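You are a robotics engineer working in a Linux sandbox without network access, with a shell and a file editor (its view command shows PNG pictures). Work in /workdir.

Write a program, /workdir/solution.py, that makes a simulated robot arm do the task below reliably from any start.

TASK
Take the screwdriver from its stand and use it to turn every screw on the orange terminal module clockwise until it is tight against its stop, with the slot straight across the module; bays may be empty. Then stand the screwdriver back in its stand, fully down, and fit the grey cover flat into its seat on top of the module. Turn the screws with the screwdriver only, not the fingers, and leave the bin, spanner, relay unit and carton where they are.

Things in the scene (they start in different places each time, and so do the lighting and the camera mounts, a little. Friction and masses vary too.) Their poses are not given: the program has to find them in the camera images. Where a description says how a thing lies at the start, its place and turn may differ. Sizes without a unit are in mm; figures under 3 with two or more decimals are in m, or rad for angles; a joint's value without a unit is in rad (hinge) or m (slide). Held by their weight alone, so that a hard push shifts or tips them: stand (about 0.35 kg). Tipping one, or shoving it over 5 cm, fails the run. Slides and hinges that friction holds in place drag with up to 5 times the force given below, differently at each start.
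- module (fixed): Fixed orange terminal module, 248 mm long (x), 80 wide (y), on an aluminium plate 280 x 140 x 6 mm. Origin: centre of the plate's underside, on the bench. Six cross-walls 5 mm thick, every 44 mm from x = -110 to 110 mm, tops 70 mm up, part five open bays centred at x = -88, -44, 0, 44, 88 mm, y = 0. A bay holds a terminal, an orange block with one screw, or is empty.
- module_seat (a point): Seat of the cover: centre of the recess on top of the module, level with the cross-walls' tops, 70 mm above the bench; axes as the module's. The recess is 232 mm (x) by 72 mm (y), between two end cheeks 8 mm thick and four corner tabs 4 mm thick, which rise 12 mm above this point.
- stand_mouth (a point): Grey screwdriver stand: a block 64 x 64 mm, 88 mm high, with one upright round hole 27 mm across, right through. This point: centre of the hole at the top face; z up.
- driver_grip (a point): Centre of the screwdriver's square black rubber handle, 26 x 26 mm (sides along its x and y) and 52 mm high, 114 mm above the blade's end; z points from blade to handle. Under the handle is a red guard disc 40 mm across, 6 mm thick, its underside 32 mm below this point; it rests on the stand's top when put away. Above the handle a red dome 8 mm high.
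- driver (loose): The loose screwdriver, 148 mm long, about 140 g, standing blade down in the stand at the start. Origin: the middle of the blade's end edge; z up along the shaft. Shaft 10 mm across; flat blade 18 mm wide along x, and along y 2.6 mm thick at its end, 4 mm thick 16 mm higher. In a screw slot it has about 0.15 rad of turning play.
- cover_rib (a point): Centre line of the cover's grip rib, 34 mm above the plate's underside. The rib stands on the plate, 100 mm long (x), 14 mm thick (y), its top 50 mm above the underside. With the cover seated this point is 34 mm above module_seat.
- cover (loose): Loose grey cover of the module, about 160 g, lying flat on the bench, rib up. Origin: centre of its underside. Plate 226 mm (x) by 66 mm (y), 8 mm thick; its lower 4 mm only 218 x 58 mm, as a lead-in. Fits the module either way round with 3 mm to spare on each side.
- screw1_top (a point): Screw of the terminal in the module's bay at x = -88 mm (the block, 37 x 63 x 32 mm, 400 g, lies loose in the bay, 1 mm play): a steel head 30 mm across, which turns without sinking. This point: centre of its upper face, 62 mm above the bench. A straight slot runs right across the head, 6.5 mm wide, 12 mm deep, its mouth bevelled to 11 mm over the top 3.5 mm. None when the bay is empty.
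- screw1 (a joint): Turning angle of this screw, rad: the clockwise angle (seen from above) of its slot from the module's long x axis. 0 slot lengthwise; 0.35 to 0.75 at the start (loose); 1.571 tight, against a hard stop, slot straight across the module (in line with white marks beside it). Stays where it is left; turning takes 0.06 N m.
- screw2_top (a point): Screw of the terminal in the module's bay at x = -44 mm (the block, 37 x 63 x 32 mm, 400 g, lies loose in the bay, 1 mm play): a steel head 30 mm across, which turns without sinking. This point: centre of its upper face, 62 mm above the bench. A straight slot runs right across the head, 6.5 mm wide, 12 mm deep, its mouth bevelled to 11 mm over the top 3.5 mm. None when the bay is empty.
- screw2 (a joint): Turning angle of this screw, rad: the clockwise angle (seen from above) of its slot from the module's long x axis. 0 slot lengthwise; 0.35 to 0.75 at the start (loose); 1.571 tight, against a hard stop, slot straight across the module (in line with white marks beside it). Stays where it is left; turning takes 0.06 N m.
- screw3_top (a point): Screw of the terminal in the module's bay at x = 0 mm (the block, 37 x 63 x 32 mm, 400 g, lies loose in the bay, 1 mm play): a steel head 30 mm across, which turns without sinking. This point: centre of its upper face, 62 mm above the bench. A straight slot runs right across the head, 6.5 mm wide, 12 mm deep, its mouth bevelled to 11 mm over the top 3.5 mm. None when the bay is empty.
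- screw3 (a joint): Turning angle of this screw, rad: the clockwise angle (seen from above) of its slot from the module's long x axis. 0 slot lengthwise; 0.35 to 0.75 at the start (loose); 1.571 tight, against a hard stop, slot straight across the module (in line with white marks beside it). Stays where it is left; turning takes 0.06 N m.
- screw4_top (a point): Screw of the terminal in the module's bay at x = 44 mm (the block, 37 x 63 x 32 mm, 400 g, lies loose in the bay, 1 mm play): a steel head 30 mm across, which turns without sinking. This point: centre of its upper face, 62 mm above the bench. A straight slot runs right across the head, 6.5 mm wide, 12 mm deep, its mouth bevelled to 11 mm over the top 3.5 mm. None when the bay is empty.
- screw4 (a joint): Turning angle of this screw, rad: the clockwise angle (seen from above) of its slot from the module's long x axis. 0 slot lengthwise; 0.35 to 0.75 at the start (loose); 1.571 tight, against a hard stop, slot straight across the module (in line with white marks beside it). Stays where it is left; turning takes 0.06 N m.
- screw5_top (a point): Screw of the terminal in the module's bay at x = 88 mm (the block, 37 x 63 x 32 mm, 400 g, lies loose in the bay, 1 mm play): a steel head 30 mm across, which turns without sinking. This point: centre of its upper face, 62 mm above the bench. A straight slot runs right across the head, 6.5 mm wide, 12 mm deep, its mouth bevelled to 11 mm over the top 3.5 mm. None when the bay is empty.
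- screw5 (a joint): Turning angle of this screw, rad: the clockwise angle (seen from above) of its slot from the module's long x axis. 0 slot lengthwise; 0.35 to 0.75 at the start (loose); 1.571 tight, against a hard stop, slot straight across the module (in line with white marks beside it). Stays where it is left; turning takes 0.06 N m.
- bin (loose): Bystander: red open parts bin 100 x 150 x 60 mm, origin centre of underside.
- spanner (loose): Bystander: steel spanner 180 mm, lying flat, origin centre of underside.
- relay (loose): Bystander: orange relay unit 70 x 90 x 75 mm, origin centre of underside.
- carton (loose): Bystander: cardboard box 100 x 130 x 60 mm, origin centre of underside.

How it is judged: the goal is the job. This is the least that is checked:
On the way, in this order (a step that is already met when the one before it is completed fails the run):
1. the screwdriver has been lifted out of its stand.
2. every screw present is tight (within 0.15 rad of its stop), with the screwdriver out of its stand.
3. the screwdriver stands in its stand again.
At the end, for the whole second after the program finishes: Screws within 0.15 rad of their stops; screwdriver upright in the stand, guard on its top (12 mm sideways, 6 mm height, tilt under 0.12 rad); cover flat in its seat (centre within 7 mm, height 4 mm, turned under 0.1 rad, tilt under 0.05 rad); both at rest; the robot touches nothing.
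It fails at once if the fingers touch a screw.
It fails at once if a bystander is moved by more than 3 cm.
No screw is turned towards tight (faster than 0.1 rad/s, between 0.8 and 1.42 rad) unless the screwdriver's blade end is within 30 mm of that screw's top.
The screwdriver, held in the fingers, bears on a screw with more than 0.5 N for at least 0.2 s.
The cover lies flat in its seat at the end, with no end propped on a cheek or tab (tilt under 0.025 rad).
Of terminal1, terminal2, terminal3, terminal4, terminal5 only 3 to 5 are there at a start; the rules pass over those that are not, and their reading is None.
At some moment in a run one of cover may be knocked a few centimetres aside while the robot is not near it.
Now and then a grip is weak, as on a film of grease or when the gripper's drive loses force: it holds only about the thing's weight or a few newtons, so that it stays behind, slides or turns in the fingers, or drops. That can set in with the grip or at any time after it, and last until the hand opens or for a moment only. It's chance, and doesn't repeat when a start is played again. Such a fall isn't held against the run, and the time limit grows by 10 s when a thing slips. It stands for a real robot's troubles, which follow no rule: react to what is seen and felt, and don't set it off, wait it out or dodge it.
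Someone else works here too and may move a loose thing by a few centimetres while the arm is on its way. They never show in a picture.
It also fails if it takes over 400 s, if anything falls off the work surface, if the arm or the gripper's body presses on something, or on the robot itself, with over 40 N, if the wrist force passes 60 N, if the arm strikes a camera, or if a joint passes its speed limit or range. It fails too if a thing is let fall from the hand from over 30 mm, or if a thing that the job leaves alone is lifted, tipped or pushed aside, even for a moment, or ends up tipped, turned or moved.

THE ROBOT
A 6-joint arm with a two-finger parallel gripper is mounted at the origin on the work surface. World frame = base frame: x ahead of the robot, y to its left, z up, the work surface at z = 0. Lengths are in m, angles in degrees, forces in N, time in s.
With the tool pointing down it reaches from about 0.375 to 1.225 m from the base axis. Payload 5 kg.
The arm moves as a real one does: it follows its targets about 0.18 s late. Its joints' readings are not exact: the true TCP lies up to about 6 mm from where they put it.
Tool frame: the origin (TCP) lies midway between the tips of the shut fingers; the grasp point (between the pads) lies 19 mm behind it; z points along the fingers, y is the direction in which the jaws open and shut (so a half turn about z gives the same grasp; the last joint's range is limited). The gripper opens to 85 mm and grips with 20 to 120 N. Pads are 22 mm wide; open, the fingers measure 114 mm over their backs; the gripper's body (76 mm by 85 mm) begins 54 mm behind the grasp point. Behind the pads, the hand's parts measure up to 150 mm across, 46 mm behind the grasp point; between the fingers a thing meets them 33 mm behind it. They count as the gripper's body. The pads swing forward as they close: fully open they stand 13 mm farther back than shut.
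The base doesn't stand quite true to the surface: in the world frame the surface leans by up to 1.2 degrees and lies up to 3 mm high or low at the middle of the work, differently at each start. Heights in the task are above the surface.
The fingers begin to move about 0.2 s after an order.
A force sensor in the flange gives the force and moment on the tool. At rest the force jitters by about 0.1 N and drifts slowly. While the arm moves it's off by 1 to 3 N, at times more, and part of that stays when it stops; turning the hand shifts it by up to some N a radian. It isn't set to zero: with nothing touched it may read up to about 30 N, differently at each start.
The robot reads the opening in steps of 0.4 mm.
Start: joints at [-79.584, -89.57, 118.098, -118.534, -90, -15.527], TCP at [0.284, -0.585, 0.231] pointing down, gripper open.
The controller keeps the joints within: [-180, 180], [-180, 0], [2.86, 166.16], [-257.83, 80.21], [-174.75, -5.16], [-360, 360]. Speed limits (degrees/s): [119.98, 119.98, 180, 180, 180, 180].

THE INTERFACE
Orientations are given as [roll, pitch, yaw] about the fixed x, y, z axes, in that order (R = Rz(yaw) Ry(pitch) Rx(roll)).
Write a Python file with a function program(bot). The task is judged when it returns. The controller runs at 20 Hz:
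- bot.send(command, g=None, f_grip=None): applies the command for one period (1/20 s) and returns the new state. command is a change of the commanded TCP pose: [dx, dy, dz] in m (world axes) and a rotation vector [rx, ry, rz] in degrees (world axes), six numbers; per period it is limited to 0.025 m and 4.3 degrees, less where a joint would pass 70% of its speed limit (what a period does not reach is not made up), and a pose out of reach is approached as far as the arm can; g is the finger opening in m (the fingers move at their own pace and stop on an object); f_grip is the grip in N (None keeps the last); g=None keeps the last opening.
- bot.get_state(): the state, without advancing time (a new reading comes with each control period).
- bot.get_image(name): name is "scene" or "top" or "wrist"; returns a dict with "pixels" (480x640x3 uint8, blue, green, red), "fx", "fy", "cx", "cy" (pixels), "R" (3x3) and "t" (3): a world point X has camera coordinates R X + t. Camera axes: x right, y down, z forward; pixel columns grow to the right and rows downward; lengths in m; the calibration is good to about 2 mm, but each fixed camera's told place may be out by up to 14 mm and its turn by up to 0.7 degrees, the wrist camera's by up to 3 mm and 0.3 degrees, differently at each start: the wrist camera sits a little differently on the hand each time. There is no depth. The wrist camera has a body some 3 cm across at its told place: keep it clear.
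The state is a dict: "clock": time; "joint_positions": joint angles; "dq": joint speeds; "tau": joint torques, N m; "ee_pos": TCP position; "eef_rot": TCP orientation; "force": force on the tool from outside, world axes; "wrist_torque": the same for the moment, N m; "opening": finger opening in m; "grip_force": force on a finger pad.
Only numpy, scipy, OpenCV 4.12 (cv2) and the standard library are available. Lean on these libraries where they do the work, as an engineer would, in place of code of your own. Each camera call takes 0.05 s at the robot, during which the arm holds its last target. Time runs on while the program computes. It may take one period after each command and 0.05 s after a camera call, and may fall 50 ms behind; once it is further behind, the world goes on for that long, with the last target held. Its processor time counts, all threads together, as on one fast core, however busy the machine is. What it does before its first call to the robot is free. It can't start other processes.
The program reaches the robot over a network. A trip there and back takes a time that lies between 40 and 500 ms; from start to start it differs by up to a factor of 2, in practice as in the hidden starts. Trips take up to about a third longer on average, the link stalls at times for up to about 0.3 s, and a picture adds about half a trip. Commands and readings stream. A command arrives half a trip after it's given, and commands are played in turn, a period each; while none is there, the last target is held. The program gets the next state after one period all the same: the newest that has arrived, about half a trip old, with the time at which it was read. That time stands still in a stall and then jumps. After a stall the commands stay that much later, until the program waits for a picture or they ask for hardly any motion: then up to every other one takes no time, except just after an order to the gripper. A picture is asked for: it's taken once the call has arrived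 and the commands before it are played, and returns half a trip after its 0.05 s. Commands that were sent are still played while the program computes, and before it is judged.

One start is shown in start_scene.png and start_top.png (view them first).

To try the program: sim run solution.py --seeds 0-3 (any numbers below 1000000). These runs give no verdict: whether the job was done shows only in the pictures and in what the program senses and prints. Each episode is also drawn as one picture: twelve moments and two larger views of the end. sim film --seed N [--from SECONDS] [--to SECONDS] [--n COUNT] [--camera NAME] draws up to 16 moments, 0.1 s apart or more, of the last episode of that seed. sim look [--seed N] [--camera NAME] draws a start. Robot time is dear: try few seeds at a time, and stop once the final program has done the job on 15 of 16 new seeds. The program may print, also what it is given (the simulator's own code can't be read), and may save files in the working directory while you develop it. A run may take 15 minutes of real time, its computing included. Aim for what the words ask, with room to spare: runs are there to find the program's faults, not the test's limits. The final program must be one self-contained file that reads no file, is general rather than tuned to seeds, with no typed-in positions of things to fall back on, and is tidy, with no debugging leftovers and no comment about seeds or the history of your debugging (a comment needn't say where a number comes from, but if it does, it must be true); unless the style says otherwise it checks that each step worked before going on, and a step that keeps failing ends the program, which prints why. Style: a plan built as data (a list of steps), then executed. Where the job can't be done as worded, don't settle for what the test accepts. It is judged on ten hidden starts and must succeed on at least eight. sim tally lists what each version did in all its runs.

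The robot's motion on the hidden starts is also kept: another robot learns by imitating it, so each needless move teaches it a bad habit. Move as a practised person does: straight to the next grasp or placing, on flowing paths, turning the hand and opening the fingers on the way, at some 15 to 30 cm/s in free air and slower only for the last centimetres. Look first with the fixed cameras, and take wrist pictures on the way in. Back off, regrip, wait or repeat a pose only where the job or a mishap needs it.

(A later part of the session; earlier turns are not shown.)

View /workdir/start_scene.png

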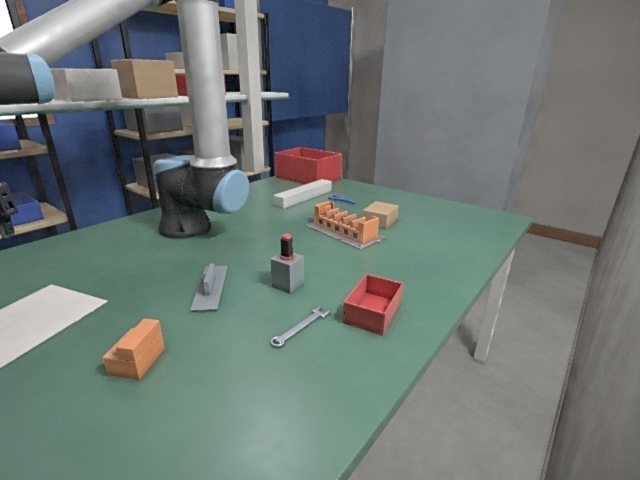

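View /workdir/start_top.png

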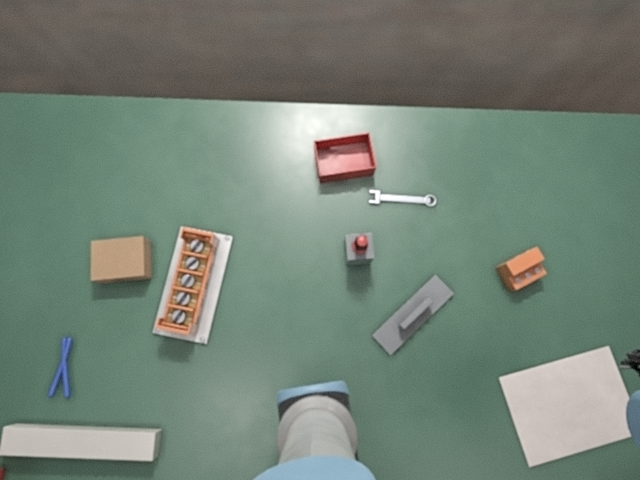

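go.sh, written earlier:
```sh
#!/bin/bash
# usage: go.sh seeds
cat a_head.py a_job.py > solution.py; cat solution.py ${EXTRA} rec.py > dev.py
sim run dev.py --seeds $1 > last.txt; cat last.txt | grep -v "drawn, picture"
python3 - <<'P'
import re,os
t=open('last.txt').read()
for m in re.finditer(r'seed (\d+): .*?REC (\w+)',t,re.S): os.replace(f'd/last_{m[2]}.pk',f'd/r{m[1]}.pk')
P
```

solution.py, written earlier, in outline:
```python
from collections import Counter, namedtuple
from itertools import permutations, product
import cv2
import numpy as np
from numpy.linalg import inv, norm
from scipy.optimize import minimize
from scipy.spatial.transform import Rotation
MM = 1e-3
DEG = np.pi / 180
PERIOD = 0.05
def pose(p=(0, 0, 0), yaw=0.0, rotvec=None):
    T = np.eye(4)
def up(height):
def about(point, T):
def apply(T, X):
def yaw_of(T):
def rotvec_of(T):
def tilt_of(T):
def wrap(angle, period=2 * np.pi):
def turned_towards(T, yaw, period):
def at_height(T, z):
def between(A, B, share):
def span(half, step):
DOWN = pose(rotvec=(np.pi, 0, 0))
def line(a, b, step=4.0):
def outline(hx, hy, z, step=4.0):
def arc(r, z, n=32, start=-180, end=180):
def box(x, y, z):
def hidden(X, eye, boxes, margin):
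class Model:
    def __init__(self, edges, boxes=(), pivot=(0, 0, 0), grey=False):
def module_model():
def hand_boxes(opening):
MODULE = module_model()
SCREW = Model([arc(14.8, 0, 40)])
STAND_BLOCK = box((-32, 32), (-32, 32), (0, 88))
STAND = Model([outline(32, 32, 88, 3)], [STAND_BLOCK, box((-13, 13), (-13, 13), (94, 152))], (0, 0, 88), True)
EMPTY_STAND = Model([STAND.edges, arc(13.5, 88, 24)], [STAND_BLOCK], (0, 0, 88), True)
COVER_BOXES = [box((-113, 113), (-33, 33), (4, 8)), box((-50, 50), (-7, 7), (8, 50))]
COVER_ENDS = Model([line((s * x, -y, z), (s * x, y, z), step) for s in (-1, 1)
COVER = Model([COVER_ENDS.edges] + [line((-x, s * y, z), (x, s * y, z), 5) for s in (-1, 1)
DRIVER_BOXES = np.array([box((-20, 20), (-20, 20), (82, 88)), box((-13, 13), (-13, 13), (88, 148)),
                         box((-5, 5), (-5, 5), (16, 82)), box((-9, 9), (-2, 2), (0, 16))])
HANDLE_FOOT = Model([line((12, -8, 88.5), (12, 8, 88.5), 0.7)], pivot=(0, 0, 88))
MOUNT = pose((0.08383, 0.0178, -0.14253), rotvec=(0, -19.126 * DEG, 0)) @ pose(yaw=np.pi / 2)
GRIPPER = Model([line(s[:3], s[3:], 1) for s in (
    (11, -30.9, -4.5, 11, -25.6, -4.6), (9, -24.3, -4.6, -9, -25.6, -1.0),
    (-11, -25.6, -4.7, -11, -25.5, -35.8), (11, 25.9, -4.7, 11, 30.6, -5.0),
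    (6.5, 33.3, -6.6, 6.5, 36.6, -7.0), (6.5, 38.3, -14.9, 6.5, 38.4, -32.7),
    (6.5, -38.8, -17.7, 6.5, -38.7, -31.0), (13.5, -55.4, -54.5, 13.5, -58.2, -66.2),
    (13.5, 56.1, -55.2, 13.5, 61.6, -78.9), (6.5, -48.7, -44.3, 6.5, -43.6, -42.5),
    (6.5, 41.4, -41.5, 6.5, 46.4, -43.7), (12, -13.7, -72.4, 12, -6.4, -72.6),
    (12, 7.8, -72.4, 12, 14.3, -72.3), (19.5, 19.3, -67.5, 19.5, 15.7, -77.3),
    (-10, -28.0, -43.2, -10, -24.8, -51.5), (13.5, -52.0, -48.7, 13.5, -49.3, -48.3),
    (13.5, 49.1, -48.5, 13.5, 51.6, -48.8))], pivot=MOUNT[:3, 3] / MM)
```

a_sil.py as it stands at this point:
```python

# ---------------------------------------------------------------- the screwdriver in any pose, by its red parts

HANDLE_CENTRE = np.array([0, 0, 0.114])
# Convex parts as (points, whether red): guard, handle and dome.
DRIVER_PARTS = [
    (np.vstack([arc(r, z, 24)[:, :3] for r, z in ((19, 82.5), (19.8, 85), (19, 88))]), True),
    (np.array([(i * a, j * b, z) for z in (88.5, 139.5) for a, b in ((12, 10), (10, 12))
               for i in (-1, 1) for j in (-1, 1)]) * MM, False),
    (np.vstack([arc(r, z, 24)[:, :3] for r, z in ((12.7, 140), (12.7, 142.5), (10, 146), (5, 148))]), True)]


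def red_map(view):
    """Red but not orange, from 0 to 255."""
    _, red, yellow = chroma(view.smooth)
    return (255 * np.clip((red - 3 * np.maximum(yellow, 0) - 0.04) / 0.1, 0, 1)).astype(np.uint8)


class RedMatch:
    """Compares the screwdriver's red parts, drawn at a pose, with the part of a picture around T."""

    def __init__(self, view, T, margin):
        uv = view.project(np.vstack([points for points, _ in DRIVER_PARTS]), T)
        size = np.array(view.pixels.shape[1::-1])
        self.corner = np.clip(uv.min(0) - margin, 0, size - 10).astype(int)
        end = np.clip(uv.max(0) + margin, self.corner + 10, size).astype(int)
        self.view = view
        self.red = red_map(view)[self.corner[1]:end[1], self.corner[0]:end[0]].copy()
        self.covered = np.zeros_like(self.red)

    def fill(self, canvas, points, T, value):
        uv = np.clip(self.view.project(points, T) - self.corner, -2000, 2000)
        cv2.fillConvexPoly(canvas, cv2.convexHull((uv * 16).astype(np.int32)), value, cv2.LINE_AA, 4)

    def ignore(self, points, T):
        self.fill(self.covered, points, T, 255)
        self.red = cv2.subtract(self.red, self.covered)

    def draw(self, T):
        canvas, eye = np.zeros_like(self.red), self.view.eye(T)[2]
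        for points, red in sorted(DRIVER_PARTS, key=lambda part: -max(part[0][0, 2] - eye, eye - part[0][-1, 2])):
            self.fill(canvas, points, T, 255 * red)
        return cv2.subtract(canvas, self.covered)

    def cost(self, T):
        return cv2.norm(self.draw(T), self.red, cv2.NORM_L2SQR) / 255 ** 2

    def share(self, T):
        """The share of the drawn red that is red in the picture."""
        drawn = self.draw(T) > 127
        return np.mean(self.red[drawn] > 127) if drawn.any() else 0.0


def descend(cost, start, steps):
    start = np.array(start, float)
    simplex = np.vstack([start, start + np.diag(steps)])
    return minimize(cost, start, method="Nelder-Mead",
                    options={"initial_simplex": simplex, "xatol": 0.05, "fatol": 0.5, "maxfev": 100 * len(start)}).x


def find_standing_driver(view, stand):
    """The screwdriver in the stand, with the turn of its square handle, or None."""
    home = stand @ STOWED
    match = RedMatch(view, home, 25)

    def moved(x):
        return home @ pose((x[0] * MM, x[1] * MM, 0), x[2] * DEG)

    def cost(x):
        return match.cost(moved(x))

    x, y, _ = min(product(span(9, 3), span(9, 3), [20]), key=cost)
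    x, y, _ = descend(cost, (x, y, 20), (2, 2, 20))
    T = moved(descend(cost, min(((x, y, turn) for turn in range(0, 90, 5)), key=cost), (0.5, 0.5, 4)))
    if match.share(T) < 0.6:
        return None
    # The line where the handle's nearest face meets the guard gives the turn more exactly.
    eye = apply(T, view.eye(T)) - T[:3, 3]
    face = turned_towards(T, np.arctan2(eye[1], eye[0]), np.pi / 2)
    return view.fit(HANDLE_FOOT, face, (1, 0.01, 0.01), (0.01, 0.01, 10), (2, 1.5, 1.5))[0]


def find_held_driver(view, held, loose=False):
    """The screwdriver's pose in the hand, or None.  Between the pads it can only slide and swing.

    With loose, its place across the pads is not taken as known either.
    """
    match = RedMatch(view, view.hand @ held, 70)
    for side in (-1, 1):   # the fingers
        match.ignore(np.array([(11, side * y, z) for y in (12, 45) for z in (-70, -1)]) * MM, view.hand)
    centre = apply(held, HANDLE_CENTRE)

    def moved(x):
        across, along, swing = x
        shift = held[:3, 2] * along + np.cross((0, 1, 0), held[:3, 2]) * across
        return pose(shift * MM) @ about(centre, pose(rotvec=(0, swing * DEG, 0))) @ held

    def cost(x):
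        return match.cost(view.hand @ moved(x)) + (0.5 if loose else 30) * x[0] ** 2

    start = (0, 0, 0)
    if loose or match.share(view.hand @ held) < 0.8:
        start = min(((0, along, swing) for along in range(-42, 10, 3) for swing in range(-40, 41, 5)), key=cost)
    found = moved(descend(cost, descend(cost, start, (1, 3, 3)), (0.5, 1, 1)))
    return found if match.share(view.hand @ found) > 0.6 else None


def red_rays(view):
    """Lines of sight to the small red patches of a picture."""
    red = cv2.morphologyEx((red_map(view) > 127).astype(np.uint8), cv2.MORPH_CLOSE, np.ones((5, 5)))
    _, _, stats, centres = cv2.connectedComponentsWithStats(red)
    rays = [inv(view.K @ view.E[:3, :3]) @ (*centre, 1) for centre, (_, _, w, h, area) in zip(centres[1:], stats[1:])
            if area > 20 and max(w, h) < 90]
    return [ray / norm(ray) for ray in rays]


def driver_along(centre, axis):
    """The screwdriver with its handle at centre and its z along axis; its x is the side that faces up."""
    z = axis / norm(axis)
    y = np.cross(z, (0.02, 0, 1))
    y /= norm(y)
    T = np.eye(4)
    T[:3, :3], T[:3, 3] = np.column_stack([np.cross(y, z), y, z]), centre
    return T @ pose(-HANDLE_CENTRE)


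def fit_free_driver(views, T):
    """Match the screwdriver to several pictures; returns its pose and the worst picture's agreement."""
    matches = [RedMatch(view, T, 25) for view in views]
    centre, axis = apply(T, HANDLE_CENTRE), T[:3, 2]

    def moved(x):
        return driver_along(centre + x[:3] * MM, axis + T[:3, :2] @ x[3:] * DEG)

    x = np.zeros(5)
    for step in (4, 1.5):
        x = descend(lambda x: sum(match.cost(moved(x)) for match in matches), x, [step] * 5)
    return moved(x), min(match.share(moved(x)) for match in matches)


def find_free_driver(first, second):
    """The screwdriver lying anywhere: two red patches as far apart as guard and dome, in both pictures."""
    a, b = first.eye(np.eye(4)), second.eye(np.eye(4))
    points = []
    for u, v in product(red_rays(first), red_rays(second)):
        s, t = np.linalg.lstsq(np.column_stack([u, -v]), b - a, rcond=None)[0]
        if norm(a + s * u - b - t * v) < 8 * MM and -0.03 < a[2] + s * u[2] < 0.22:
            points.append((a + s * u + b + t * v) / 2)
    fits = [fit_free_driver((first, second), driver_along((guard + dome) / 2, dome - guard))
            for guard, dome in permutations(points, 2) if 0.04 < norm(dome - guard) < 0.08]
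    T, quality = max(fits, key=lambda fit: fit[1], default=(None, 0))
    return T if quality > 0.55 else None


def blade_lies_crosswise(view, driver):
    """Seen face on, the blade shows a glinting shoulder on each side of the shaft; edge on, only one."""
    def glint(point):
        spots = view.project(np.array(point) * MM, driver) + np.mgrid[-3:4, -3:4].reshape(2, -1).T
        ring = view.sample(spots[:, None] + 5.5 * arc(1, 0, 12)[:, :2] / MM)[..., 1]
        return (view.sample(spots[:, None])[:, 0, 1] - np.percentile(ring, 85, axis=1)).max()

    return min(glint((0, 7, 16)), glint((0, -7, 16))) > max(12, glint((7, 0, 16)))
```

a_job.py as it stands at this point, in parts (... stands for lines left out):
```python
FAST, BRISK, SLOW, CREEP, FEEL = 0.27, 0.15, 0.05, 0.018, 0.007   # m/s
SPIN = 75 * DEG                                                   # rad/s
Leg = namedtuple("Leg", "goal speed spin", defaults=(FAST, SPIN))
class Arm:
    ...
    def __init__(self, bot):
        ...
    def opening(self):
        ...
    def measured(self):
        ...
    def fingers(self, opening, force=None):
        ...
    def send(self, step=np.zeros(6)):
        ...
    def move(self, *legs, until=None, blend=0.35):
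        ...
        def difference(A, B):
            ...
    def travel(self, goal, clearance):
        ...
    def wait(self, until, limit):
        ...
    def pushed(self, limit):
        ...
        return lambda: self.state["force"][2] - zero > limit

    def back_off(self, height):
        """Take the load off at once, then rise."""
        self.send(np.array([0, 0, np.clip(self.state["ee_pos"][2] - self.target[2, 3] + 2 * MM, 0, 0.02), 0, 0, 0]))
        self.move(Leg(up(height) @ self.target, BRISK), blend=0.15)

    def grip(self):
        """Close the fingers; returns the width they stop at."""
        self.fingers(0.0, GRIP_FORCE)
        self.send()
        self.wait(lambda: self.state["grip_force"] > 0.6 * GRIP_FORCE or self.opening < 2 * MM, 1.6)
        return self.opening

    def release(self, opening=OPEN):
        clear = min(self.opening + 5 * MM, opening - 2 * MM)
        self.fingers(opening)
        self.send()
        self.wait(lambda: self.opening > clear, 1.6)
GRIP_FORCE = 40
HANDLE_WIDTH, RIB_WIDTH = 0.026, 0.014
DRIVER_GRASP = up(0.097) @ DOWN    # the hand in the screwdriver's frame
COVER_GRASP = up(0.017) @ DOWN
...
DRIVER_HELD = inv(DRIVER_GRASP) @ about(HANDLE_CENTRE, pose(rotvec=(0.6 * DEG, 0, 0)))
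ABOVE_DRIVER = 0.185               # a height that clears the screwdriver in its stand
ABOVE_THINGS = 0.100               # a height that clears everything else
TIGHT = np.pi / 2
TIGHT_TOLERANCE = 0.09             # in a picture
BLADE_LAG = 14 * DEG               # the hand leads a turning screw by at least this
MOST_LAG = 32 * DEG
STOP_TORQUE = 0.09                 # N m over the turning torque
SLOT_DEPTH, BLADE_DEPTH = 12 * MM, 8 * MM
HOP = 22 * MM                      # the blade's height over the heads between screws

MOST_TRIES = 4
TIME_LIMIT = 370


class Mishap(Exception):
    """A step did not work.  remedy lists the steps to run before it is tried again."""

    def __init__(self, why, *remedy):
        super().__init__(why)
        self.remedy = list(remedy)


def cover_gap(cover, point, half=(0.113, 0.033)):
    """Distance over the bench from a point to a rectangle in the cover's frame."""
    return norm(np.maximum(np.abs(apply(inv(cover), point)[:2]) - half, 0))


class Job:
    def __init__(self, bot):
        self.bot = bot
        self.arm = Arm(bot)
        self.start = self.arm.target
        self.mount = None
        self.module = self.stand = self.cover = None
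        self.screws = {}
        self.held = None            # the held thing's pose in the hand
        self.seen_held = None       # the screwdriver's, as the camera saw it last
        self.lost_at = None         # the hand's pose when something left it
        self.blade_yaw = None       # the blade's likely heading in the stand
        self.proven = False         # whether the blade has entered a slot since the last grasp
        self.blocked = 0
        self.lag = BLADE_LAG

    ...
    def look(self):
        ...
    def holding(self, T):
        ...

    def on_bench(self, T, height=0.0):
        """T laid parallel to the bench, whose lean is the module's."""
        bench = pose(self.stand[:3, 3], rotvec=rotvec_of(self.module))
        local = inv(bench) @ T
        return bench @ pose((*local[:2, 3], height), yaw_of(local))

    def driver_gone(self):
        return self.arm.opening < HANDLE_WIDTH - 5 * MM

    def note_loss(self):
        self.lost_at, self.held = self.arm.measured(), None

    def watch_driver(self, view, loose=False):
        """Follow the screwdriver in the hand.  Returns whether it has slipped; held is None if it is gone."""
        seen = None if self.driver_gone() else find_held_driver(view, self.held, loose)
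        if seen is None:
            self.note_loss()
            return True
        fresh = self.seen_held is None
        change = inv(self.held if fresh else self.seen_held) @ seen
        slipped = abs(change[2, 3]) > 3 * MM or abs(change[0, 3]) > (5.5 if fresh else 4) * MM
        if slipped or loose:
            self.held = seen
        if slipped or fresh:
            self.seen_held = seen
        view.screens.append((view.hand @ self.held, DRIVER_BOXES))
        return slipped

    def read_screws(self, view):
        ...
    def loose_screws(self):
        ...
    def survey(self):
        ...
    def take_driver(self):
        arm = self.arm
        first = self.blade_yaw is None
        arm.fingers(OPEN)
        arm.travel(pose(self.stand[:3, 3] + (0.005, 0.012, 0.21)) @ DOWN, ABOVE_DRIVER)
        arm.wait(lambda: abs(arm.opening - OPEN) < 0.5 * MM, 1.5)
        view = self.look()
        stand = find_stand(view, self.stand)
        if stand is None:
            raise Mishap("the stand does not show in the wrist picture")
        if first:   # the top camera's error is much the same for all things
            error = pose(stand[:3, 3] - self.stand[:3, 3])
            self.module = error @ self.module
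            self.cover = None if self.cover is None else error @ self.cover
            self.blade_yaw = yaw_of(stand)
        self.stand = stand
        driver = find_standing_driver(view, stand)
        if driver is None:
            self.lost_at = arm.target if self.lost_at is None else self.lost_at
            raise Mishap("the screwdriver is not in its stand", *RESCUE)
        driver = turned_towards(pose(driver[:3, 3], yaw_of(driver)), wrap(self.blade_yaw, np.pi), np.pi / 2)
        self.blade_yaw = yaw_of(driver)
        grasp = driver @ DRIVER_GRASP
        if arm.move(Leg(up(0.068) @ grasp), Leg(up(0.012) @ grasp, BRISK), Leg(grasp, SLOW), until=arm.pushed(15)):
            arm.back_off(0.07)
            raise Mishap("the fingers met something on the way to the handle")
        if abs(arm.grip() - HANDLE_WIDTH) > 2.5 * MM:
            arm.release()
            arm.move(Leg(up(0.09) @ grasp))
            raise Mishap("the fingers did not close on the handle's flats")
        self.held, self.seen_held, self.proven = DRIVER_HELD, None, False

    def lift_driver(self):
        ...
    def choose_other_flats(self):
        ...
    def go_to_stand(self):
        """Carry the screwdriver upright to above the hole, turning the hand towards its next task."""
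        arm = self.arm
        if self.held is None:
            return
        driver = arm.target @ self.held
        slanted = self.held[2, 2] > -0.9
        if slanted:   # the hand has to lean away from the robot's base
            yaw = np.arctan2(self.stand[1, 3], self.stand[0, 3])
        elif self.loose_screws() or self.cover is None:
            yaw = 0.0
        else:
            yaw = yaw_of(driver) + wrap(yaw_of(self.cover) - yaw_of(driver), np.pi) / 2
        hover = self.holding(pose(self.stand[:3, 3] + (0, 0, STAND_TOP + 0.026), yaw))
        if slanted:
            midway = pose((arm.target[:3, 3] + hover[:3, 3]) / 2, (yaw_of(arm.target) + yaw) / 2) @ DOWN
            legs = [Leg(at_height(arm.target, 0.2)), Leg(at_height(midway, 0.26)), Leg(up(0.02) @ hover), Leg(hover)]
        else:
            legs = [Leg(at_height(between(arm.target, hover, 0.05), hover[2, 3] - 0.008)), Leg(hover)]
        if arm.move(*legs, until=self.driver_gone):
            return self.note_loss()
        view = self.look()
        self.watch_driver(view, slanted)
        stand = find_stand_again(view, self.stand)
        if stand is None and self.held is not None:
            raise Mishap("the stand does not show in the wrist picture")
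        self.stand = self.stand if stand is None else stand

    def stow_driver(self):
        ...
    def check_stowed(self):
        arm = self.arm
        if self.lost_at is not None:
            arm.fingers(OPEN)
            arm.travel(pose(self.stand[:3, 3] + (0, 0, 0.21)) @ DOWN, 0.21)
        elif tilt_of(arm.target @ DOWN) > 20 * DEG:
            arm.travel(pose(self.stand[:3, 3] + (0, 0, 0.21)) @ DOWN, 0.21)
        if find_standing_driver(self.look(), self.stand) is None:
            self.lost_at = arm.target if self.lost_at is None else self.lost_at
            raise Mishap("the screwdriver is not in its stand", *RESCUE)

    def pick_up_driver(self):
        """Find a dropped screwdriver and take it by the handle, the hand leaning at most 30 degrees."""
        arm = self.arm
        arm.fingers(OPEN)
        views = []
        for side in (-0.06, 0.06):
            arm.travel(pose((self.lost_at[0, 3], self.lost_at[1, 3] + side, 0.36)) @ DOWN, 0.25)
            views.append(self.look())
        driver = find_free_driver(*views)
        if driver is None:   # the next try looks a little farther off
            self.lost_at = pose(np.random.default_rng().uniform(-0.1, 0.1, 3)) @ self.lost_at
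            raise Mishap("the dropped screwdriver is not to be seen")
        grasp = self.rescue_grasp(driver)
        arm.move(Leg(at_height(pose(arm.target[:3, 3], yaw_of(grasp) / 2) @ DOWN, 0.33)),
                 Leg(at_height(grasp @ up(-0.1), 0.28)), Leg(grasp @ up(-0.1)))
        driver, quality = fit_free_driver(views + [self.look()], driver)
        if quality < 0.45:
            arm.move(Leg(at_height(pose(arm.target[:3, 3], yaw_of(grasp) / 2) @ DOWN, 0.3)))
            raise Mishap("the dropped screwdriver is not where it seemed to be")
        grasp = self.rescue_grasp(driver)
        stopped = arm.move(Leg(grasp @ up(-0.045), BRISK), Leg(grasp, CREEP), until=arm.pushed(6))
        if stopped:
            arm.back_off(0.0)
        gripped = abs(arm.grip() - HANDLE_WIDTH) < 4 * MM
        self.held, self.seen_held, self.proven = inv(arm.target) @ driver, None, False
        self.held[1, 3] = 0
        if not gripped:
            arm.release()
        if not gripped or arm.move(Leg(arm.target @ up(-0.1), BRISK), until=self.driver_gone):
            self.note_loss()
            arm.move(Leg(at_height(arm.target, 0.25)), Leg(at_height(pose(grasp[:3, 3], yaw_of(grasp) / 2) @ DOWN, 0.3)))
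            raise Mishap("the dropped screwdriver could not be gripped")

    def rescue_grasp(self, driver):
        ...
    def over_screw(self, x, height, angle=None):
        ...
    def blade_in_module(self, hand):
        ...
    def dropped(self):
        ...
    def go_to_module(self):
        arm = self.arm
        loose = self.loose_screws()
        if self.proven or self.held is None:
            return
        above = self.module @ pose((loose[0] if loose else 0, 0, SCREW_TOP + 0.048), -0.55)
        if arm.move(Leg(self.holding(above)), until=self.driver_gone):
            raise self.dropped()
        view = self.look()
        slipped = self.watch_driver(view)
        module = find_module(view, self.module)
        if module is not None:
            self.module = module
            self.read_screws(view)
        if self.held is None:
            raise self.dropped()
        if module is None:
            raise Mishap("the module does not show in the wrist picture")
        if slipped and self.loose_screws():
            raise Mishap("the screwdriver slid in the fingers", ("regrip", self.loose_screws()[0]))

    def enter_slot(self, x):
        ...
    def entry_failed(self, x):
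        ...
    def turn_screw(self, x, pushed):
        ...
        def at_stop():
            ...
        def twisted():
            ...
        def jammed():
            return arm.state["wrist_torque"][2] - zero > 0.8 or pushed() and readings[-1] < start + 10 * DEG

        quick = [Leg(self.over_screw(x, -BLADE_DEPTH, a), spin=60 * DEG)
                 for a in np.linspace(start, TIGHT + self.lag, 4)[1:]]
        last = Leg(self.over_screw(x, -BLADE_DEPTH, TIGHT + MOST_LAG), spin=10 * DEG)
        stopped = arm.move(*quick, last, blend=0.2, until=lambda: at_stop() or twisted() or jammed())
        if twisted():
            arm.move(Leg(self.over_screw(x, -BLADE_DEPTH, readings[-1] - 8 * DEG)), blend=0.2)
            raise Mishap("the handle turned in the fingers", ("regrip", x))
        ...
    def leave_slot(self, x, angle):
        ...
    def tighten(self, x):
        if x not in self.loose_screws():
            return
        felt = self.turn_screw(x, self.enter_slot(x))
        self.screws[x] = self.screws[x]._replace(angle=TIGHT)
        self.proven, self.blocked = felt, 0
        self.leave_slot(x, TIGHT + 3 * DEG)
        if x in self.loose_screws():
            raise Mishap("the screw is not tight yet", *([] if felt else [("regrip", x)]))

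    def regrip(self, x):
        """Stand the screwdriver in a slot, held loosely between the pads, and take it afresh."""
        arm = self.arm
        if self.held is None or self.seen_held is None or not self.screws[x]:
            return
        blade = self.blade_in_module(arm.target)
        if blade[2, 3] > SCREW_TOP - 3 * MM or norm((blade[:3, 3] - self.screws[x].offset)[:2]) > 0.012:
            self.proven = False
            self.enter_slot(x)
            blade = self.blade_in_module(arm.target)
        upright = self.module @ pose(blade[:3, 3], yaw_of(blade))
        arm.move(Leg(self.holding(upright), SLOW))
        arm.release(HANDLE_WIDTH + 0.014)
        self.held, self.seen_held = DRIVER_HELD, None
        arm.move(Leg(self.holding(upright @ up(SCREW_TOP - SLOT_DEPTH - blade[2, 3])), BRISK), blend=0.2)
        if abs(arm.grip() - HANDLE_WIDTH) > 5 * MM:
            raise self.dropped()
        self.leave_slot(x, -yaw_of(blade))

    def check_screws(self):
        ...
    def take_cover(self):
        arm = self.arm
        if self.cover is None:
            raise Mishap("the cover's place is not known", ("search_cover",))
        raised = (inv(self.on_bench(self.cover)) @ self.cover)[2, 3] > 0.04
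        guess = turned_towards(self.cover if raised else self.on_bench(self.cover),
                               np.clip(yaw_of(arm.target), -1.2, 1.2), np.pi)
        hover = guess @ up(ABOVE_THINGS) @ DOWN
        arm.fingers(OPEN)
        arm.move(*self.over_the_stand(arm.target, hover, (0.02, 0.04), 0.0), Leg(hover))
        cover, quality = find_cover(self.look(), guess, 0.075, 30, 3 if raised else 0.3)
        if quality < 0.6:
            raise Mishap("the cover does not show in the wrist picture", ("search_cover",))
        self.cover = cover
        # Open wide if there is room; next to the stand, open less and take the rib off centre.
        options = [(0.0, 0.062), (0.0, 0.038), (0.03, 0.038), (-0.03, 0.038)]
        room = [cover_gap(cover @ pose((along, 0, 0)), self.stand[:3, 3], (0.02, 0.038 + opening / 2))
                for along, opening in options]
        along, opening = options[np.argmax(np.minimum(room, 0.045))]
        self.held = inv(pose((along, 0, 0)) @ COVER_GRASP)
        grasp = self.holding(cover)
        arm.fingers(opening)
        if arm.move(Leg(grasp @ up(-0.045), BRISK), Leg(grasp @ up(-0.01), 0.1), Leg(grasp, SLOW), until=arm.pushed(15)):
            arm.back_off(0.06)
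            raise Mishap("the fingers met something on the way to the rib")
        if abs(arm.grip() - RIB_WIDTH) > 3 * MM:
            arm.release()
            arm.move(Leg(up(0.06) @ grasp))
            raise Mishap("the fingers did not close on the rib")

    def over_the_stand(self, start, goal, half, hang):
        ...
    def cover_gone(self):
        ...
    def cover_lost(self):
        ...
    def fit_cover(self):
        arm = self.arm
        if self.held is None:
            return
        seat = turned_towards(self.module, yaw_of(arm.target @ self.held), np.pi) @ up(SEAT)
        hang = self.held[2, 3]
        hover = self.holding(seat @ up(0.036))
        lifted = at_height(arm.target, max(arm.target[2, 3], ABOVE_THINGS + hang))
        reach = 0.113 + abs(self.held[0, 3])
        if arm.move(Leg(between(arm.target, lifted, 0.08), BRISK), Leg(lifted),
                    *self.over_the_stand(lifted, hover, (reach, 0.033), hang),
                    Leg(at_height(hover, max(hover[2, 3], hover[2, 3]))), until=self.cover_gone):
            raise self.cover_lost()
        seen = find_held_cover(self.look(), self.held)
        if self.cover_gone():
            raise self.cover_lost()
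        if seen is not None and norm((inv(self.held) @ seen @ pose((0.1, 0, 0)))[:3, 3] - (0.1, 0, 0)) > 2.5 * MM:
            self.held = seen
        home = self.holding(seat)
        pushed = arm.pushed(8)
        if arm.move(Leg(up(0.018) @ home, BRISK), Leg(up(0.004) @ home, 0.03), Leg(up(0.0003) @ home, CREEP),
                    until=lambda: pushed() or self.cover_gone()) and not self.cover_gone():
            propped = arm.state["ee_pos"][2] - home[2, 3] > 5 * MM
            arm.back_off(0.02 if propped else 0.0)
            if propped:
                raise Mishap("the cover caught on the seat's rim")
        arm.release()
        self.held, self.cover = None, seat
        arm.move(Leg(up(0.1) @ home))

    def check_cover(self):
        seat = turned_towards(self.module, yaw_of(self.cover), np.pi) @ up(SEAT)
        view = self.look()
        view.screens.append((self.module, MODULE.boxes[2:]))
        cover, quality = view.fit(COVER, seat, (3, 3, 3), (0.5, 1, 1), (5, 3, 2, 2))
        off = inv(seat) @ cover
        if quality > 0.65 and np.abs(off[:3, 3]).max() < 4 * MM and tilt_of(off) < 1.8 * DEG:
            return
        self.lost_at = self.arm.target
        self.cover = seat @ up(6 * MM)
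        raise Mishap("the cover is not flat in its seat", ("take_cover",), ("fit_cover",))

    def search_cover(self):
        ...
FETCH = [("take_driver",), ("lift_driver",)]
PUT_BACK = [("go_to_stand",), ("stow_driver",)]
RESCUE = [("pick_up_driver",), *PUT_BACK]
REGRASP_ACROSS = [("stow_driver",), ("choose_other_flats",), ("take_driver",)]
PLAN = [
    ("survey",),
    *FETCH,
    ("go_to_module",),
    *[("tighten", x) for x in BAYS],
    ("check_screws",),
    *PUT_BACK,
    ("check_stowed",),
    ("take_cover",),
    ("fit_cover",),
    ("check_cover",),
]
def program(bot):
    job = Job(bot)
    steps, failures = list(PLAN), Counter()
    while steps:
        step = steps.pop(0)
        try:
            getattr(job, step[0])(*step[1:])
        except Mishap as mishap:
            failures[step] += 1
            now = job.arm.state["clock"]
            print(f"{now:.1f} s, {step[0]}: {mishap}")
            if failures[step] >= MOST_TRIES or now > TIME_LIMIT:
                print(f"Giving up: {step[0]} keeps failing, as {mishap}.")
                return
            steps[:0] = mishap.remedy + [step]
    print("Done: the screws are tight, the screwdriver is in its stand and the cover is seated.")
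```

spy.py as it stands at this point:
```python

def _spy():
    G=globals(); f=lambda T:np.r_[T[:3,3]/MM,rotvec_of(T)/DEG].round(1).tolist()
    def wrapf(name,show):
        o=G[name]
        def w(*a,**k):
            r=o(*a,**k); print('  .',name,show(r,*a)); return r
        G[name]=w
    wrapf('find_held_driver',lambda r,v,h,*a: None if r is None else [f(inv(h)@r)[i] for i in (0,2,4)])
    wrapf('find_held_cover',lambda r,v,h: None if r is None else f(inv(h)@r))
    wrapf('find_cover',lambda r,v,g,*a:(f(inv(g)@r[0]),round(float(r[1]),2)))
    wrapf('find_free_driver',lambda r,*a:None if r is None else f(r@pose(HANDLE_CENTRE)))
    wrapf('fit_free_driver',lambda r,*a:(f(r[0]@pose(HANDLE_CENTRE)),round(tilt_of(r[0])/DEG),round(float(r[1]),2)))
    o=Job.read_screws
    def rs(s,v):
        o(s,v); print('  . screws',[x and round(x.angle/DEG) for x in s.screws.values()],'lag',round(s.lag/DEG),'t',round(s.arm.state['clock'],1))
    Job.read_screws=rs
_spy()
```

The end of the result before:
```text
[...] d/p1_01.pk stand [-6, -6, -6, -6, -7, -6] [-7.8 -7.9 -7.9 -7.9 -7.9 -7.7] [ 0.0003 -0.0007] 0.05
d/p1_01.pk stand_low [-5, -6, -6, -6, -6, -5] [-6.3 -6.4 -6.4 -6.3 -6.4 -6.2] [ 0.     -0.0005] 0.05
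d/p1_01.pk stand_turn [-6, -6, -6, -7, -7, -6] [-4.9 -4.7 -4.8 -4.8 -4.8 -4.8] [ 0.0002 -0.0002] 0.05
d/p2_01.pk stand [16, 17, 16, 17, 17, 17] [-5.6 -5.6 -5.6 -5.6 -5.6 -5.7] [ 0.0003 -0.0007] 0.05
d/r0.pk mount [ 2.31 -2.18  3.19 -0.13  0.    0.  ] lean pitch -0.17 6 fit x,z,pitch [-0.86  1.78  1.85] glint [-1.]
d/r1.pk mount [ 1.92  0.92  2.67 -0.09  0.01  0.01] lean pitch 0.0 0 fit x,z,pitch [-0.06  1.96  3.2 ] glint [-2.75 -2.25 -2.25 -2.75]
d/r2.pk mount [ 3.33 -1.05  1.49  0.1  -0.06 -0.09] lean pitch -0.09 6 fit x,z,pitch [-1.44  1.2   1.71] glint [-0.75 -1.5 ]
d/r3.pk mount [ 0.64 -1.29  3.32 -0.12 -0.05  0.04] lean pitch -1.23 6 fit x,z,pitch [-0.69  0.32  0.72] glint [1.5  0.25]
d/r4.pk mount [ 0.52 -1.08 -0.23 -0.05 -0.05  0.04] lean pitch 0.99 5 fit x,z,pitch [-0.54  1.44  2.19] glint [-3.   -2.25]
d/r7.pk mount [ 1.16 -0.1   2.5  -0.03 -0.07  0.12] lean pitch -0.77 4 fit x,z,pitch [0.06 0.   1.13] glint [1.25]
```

```bash
cd /workdir; cat > t14.py <<'E'
import solution as S
from solution import *
import pickle
data=[]
for sd,lean in ((0,-.17),(2,-.09),(3,-1.23),(4,.99),(7,-.77),(1,1.1)):
    pics,log=pickle.load(open(f'd/r{sd}.pk','rb'))[:2]
    v=View(pics[1][1]); v.hand=inv(MOUNT@v.E); m=camera_mount(v)
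    ps=[p for p in pics if .02<p[2]['opening']<.03]
    for p in ps[:3]+ps[-1:]:
        v=View(p[1]); v.hand=np.eye(4); v.E=inv(m)
        T=DRIVER_HELD@about(HANDLE_CENTRE,pose(rotvec=(0,lean*DEG,0)))
        M=RedMatch(v,T,40)
        for side in (-1,1): M.ignore(np.array([(11, side * y, z) for y in (12, 45) for z in (-70, -1)]) * MM, v.hand)
        data.append((sd,v,M,T))
def setp(x):
    gz,gr,h,dz,dr,dh=x
    S.DRIVER_PARTS[:]=[(np.vstack([arc(r+gr, z+gz, 24)[:, :3] for r, z in ((19, 82.5), (19.8, 85), (19, 88))]), True),
    (np.array([(i * a, j * b, z) for z in (88.5, 138+dz) for a, b in ((12+h, 10+h), (10+h, 12+h)) for i in (-1, 1) for j in (-1, 1)]) * MM, False),
    (np.vstack([arc(r+dr, 140+dz+z*(1+dh/8), 24)[:, :3] for r, z in ((12.7, 0), (12.7, 2.5), (10, 6), (5, 8))]), True)]
def cost(x): setp(x); return sum(M.cost(T) for _,_,M,T in data)/len(data)+3*np.sum(np.square(x))
print(cost(np.zeros(6))); x=np.zeros(6)
for s in (1,.5): x=descend(cost,x,[s]*6)
print(x,cost(x))
for sd,v,M,T in data:
    d=inv(T)@find_held_driver(v,DRIVER_HELD); print(sd,(d[:3,3]/MM).round(1),round(rotvec_of(d)[1]/DEG,1),round(M.share(T),2))
E
python3 t14.py
```

```text
1199.2860021786491
[-0.06071972 -1.34282929 -0.82776571  1.12961881  0.12422422 -0.622976  ] 901.1382831201771
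0 [-1.7  0.   0.8] 0.7 0.91
0 [-1.7  0.   1.1] 0.8 0.92
0 [-1.5  0.   1.3] 0.7 0.92
0 [-1.1  0.  -0.2] 0.2 0.91
2 [-0.3  0.  -0.1] 0.1 0.94
2 [-1.3  0.  -0.7] 0.2 0.91
2 [-2.   0.   0.6] 0.6 0.86
2 [-1.8  0.   0.8] 0.4 0.86
3 [ 0.1  0.  -0.1] 0.4 0.94
3 [-1.3  0.  -1.2] 0.6 0.89
3 [-1.5  0.  -0.5] 0.6 0.93
3 [-2.3  0.  -0.2] 1.1 0.91
4 [0.2 0.  0. ] -0.4 0.9
4 [0.6 0.  0.7] -0.2 0.92
4 [0.7 0.  0.8] -0.2 0.93
4 [-0.8  0.   0.3] 0.3 0.93
7 [-0.2  0.  -0.6] 0.7 0.89
7 [-0.5  0.  -0.9] 0.6 0.91
7 [-0.5  0.  -0.8] 0.5 0.91
7 [ 0.5  0.  -0.7] 0.4 0.91
1 [-0.2  0.   1.1] 0.4 0.95
1 [-0.3  0.   0.7] 0.5 0.96
1 [-0.1  0.   1.1] 0.4 0.96
1 [-0.5  0.   1.2] 0.5 0.95
```

```bash
cd /workdir; python3 - <<'E'
s=open('a_sil.py').read()
s=s.replace("((19, 82.5), (19.8, 85), (19, 88))","((17.7, 82.5), (18.5, 85), (17.7, 88))").replace("(88.5, 139.5) for a, b in ((12, 10), (10, 12))","(88.5, 139) for a, b in ((11.2, 9.2), (9.2, 11.2))").replace("((12.7, 140), (12.7, 142.5), (10, 146), (5, 148))","((12.8, 141), (12.8, 143.4), (10, 146.6), (5, 148.5))")
s=s.replace("# Convex parts as (points, whether red): guard, handle and dome.","# Convex parts as (points, whether red), sized as their colour shows in a picture: guard, handle and dome.")
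open('a_sil.py','w').write(s)
s=open('a_job.py').read()
def rep(a,b,n=1):
    global s
    assert s.count(a)>=1,a
    s=s.replace(a,b)
rep('''    def grip(self):
        """Close the fingers; returns the width they stop at."""
        self.fingers(0.0, GRIP_FORCE)
        self.send()
        self.wait(lambda: self.state["grip_force"] > 0.6 * GRIP_FORCE or self.opening < 2 * MM, 1.6)
        return self.opening
''','''    def grip(self, width, tolerance=2.5 * MM):
        """Close the fingers; returns whether they stop on something of that width."""
        self.fingers(0.0, GRIP_FORCE)
        self.send()
        self.wait(lambda: self.opening < 2 * MM
                  or self.opening < width + tolerance and self.state["grip_force"] > GRIP_FORCE / 2, 1.8)
        return abs(self.opening - width) < tolerance
''')
rep("if abs(arm.grip() - HANDLE_WIDTH) > 2.5 * MM:","if not arm.grip(HANDLE_WIDTH):")
rep("gripped = abs(arm.grip() - HANDLE_WIDTH) < 4 * MM","gripped = arm.grip(HANDLE_WIDTH)")
rep("if abs(arm.grip() - HANDLE_WIDTH) > 5 * MM:","if not arm.grip(HANDLE_WIDTH, 5 * MM):")
rep("if abs(arm.grip() - RIB_WIDTH) > 3 * MM:","if not arm.grip(RIB_WIDTH):")
rep('''    """A step did not work.  remedy lists the steps to run before it is tried again."""

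    def __init__(self, why, *remedy):
        super().__init__(why)
        self.remedy = list(remedy)
''','''    """A step did not work.  remedy lists the steps to run before it is tried again, if it is."""

    def __init__(self, why, *remedy, again=True):
        super().__init__(why)
        self.remedy, self.again = list(remedy), again
''')
rep("            steps[:0] = mishap.remedy + [step]","            again = mishap.again and step not in mishap.remedy\n            steps[:0] = mishap.remedy + [step] * again")
rep('''("regrip", self.loose_screws()[0]))''','''("regrip", self.loose_screws()[0]), again=False)''')
rep("""        if self.proven or self.held is None:
            return
        above""","        above")
rep('''        if slipped or loose:
            self.held = seen
''','''        if slipped or loose:
            self.held = seen
        elif fresh:   # its height is known better from the grasp, but it keeps the bench's lean
            self.held = self.held @ about(HANDLE_CENTRE, pose(rotvec=(0, -change[0, 3] / HANDLE_CENTRE[2], 0)))
        self.weak |= slipped
''')
rep("(5.5 if fresh else 4) * MM","(6 if fresh else 4) * MM")
rep("abs(change[2, 3]) > 3 * MM","abs(change[2, 3]) > 3.5 * MM")
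rep("        self.blocked = 0\n        self.lag","        self.weak = False           # whether this grasp has slipped\n        self.blocked = 0            # failed tries in a row to get into a slot or the seat\n        self.lag")
rep("self.held, self.seen_held, self.proven = DRIVER_HELD, None, False","self.grasped(DRIVER_HELD)")
rep("""        self.held, self.seen_held, self.proven = inv(arm.target) @ driver, None, False
""","""        self.grasped(inv(arm.target) @ driver)
""")
rep("        self.held, self.seen_held = DRIVER_HELD, None\n","        self.grasped(DRIVER_HELD)\n")
rep("    def driver_gone(self):","    def grasped(self, held):\n        self.held, self.seen_held, self.proven, self.weak = held, None, False, False\n\n    def driver_gone(self):")
rep("if self.held is None or self.seen_held is None or not self.screws[x]:","if self.held is None or not self.weak:")
rep("""            raise Mishap("the handle turned""","""            self.screws[x] = self.screws[x]._replace(angle=np.clip(readings[-1] - 20 * DEG, start, TIGHT))
            self.weak = True
            raise Mishap("the handle turned""")
rep("""            raise Mishap("the screw is not tight yet", *([] if felt else [("regrip", x)]))""","""            self.weak = not felt
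            raise Mishap("the screw is not tight yet", ("regrip", x))""")
rep("stand = find_stand(view, self.stand)\n","stand = find_stand(view, self.stand) if first else find_stand_again(view, self.stand, STAND)\n")
rep("find_stand_again(view, self.stand)\n","find_stand_again(view, self.stand, EMPTY_STAND)\n")
rep("hover = guess @ up(ABOVE_THINGS) @ DOWN","hover = guess @ pose((0.01, 0, 0.11)) @ DOWN")
rep("guess, 0.075, 30,","guess, 0.095, 30,")
rep("""Leg(at_height(hover, max(hover[2, 3], hover[2, 3]))), until""","""Leg(hover), until""")
rep("""        pushed = arm.pushed(8)
        if arm.move(Leg(up(0.018) @ home, BRISK), Leg(up(0.004) @ home, 0.03), Leg(up(0.0003) @ home, CREEP),
""","""        pushed = arm.pushed(6)
        entry = FEEL if self.blocked or seen is None else CREEP
        if arm.move(Leg(up(0.016) @ home, BRISK), Leg(up(0.0003) @ home, entry),
""")
rep("""            if propped:
""","""            if propped:
                self.blocked += 1
""")
rep("cover, quality = view.fit(COVER, seat, (3, 3, 3), (0.5, 1, 1), (5, 3, 2, 2))","cover, quality = fit_cover_to(view, seat, (3, 3, 3), (0.5, 1, 1))")
rep("""        if self.lost_at is not None:
            arm.fingers(OPEN)
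            arm.travel(pose(self.stand[:3, 3] + (0, 0, 0.21)) @ DOWN, 0.21)
        elif tilt_of(arm.target @ DOWN) > 20 * DEG:
""","""        if self.lost_at is not None or tilt_of(arm.target @ DOWN) > 20 * DEG:
            arm.fingers(OPEN)
""")
open('a_job.py','w').write(s)
s=open('spy.py').read()
s=s.replace("    o=Job.read_screws","""    o2=fit_cover_to
    def fc(v,T,*a):
        r=o2(v,T,*a)
        import sys
        if sys._getframe(1).f_code.co_name!='find_cover': print('  . fitcover',sys._getframe(1).f_code.co_name,f(inv(T)@r[0]),round(float(r[1]),2))
        return r
    G['fit_cover_to']=fc
    o=Job.read_screws""")
open('spy.py','w').write(s)
E
cat >> go.sh <<'E'
E
cat > sm.sh <<'E'
#!/bin/bash
./go.sh $1 | awk '/\. screws/{s=$0;next} /find_held_driver/{sub(/.*driver /,"");h=h" "$0;next} {if(h!=""){print "      held"h; print s; h=""} print}' | grep -v "printed:\|REC" | sed 's/(forces smoothed.*limit)//; s/, /,/g'
E
chmod +x sm.sh; ./sm.sh 1-2; ./sm.sh 5-6; ./sm.sh 8-11
```

```text
seed 1: ran (67.99 s,0.93 s of it while the program computed)
  peaks : {'wrist_N': 9.71,'joint_speed': 0.47}; upsets: ['cover knocked at 37.3 s']
      held [-2.9,1.5,1.9] [1.4,1.4,-0.2] [1.4,0.9,-0.4]
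      . screws [87,42,21,33,31] lag 19 t 15.5
    19.3 s,tighten: the handle turned in the fingers
      held [1.0,0.4,-0.0] [0.2,-0.0,0.3] [-0.0,-0.3,0.3] [-0.0,-0.1,0.3] [-0.0,0.0,0.3] [1.0,0.9,0.2]
      . screws [89,90,92,92,91] lag 18 t 44.9
      . find_cover ([-32.7,-37.9,-3.0,-0.0,-0.2,-2.9],0.86)
    56.4 s,fit_cover: the cover left the fingers
      . find_cover ([0.3,0.7,-3.0,-0.1,-0.5,0.0],0.77)
      . fitcover find_held_cover [0.8,0.2,0.4,0.0,-0.1,0.0] 0.81
      . find_held_cover [0.8,0.2,0.4,0.0,-0.1,0.0]
      . fitcover check_cover [0.0,0.6,-3.4,-0.1,-1.1,-0.0] 0.86
    Done: the screws are tight,the screwdriver is in its stand and the cover is seated.
seed 2: ran (59.38 s,0.87 s of it while the program computed)
  peaks : {'wrist_N': 5.91,'joint_speed': 0.42}; upsets: ['cover knocked at 44.2 s','cover was moved 19 mm at 48.3 s']
      held [0.8,-0.1,-0.3] [-2.4,-5.1,0.9]
      . screws [35,30,31,33,40] lag 14 t 9.0
    9.0 s,go_to_module: the screwdriver slid in the fingers
      held [0.0,-1.3,-0.1] [-0.6,0.4,0.5] [-0.5,0.6,0.6] [-0.3,0.1,0.4] [-0.8,-0.2,0.5] [-0.2,-0.1,0.3] [-0.1,0.5,0.4]
      . screws [91,91,91,91,92] lag 17 t 41.7
      . find_cover ([69.7,-3.9,-1.6,0.1,-0.3,-3.3],0.76)
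      . fitcover find_held_cover [0.7,0.3,0.2,0.1,0.0,0.2] 0.91
      . find_held_cover [0.7,0.3,0.2,0.1,0.0,0.2]
      . fitcover check_cover [0.5,0.3,-2.2,-0.9,-1.0,-0.2] 0.77
    Done: the screws are tight,the screwdriver is in its stand and the cover is seated.
2 run
seed 5: ran (50.41 s,0.72 s of it while the program computed)
  peaks : {'wrist_N': 6.46,'joint_speed': 0.42}; upsets: ['cover knocked at 21.3 s']
      held [-0.6,-0.8,0.0] [-1.0,0.4,0.5] [-0.7,1.1,0.5] [0.4,1.3,0.0] [0.2,1.2,0.2] [-0.9,1.5,0.7]
      . screws [90,90,None,None,91] lag 19 t 25.5
      . find_cover ([-14.1,68.7,-0.2,-0.3,-0.2,1.2],0.87)
      . fitcover find_held_cover [0.7,0.4,-0.6,0.2,-0.1,0.0] 0.94
      . find_held_cover [0.7,0.4,-0.6,0.2,-0.1,0.0]
      . fitcover check_cover [-0.1,0.2,1.9,1.9,0.2,0.1] 0.98
    40.9 s,check_cover: the cover is not flat in its seat
      . find_cover ([-1.3,1.0,-4.7,-0.7,0.1,-0.1],0.84)
      . fitcover find_held_cover [0.0,0.3,3.9,0.1,-0.4,-0.0] 0.23
      . fitcover find_held_cover [0.4,0.4,-5.2,0.1,-2.5,0.0] 0.8
      . find_held_cover [-0.3,0.4,-32.2,0.1,-1.0,0.0]
      . fitcover check_cover [-0.8,1.3,-2.4,-0.0,-0.9,-0.0] 0.85
    Done: the screws are tight,the screwdriver is in its stand and the cover is seated.
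seed 6: stopped at 66.68 s: the force at the wrist passed 60 N (66.68 s,1.02 s of it while the program computed)
  peaks : {'wrist_N': 60.0,'joint_speed': 0.45}; upsets: ['cover knocked at 8.0 s']
      held [-1.3,1.4,1.3] [-0.1,1.2,0.6] [1.5,-0.5,-0.4] [1.4,-0.4,-0.3] [0.7,-0.5,0.1] [-0.1,-0.6,0.5] [0.2,-0.1,0.4]
      . screws [91,91,None,92,87] lag 14 t 31.1
      . find_cover ([14.4,40.3,0.6,-0.3,-0.2,-3.0],0.83)
      . fitcover find_held_cover [-0.1,0.3,0.1,0.1,-0.4,-0.1] 0.93
      . find_held_cover [-0.1,0.3,0.1,0.1,-0.4,-0.1]
      . fitcover check_cover [-0.7,0.6,-2.8,1.6,-1.1,-0.1] 0.89
    47.5 s,check_cover: the cover is not flat in its seat
      . find_cover ([1.4,-3.0,10.6,0.0,0.5,0.2],0.83)
      . fitcover find_held_cover [0.3,1.1,1.9,0.1,-0.5,-0.1] 0.68
      . fitcover find_held_cover [-0.1,-0.7,3.3,-0.1,0.6,-0.1] 0.9
      . find_held_cover [-1.8,-0.7,-14.8,-0.1,-0.9,-0.1]
      . fitcover check_cover [1.7,1.8,-4.0,1.7,-1.3,0.1] 0.9
    54.5 s,check_cover: the cover is not flat in its seat
      . find_cover ([3.4,1.6,-8.8,-1.0,-2.7,-0.2],0.84)
      . fitcover find_held_cover [-1.4,-0.1,1.9,-0.0,1.3,-0.1] 0.68
      . fitcover find_held_cover [-0.1,-0.1,0.5,0.0,0.8,-0.2] 0.9
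      . find_held_cover [-1.9,-0.1,3.6,0.0,2.3,-0.2]
      . fitcover check_cover [-0.2,0.9,-3.8,1.7,-1.5,-0.0] 0.91
    61.9 s,check_cover: the cover is not flat in its seat
      . find_cover ([1.5,-3.0,10.6,0.0,0.7,0.2],0.8)
      . fitcover find_held_cover [0.6,1.0,1.7,0.1,-0.5,-0.1] 0.72
      . find_held_cover [0.6,1.0,1.7,0.1,-0.5,-0.1]
2 run
seed 8: ran (50.09 s,0.69 s of it while the program computed)
  peaks : {'wrist_N': 5.72,'joint_speed': 0.42}; upsets: ['cover knocked at 25.6 s','cover was moved 16 mm at 36.1 s']
      held [-1.5,-0.6,0.9] [0.3,-0.5,-0.0] [0.9,0.3,0.1] [0.7,0.4,0.2] [0.6,0.4,0.3] [0.6,0.3,0.2] [0.9,-0.8,-0.3]
      . screws [91,None,90,91,89] lag 14 t 31.8
      . find_cover ([-8.9,58.1,0.4,0.0,0.0,-0.8],0.85)
      . fitcover find_held_cover [-0.2,0.3,-0.9,0.1,0.3,0.1] 0.89
      . find_held_cover [-0.2,0.3,-0.9,0.1,0.3,0.1]
      . fitcover check_cover [-0.6,0.4,-1.4,1.2,-0.8,-0.0] 0.96
    Done: the screws are tight,the screwdriver is in its stand and the cover is seated.
seed 9: ran (62.02 s,0.84 s of it while the program computed)
  peaks : {'wrist_N': 4.46,'joint_speed': 0.4}; upsets: ['cover knocked at 43.0 s','cover was moved 22 mm at 50.4 s']
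    7.2 s,lift_driver: the screwdriver stayed behind
      held [-0.4,-1.7,-0.2] [-0.6,-1.2,0.1] [-0.8,-1.0,0.3] [-0.2,-1.1,-0.0] [-0.2,-1.1,-0.2] [0.5,-1.6,-0.7] [0.4,-1.9,-0.6] [0.3,-1.9,-0.5]
      . screws [90,91,90,91,92] lag 16 t 43.4
      . find_cover ([-64.2,-31.0,-2.3,0.1,0.1,3.2],1.0)
      . fitcover find_held_cover [-0.5,0.3,0.3,0.2,0.1,0.1] 0.9
      . find_held_cover [-0.5,0.3,0.3,0.2,0.1,0.1]
      . fitcover check_cover [-0.2,0.6,-1.4,0.1,-1.0,0.2] 0.75
    Done: the screws are tight,the screwdriver is in its stand and the cover is seated.
seed 10: ran (51.8 s,0.72 s of it while the program computed)
  peaks : {'wrist_N': 4.88,'joint_speed': 0.42}
      held [-2.0,-0.1,1.2] [0.4,0.1,0.0] [-0.1,-1.0,0.1] [-0.1,-1.1,0.1] [0.7,-1.0,-0.3] [0.2,-0.8,0.2] [0.3,0.6,0.2]
      . screws [91,94,91,90,None] lag 14 t 33.8
      . find_cover ([-2.0,8.6,0.4,-0.3,-0.2,1.0],0.85)
      . fitcover find_held_cover [0.9,0.2,-1.1,0.0,0.3,-0.1] 0.89
      . find_held_cover [0.9,0.2,-1.1,0.0,0.3,-0.1]
      . fitcover check_cover [0.4,0.2,2.2,1.5,0.3,0.1] 0.86
    Done: the screws are tight,the screwdriver is in its stand and the cover is seated.
seed 11: ran (43.23 s,0.61 s of it while the program computed)
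  peaks : {'wrist_N': 7.21,'joint_speed': 0.48}; upsets: ['cover knocked at 28.2 s']
      held [-0.1,2.0,0.0] [-0.2,1.5,-0.0] [0.7,2.2,-0.1] [0.8,2.1,-0.2] [0.7,2.2,-0.1] [1.7,2.4,-0.4]
      . screws [90,91,90,None,None] lag 22 t 26.2
      . find_cover ([1.2,36.2,1.2,-0.5,-0.2,3.1],0.81)
      . fitcover find_held_cover [0.5,0.4,0.4,0.0,-0.2,0.0] 0.91
      . find_held_cover [0.5,0.4,0.4,0.0,-0.2,0.0]
      . fitcover check_cover [-0.6,0.3,1.2,-0.5,0.0,-0.0] 0.85
    Done: the screws are tight,the screwdriver is in its stand and the cover is seated.
4 run
```

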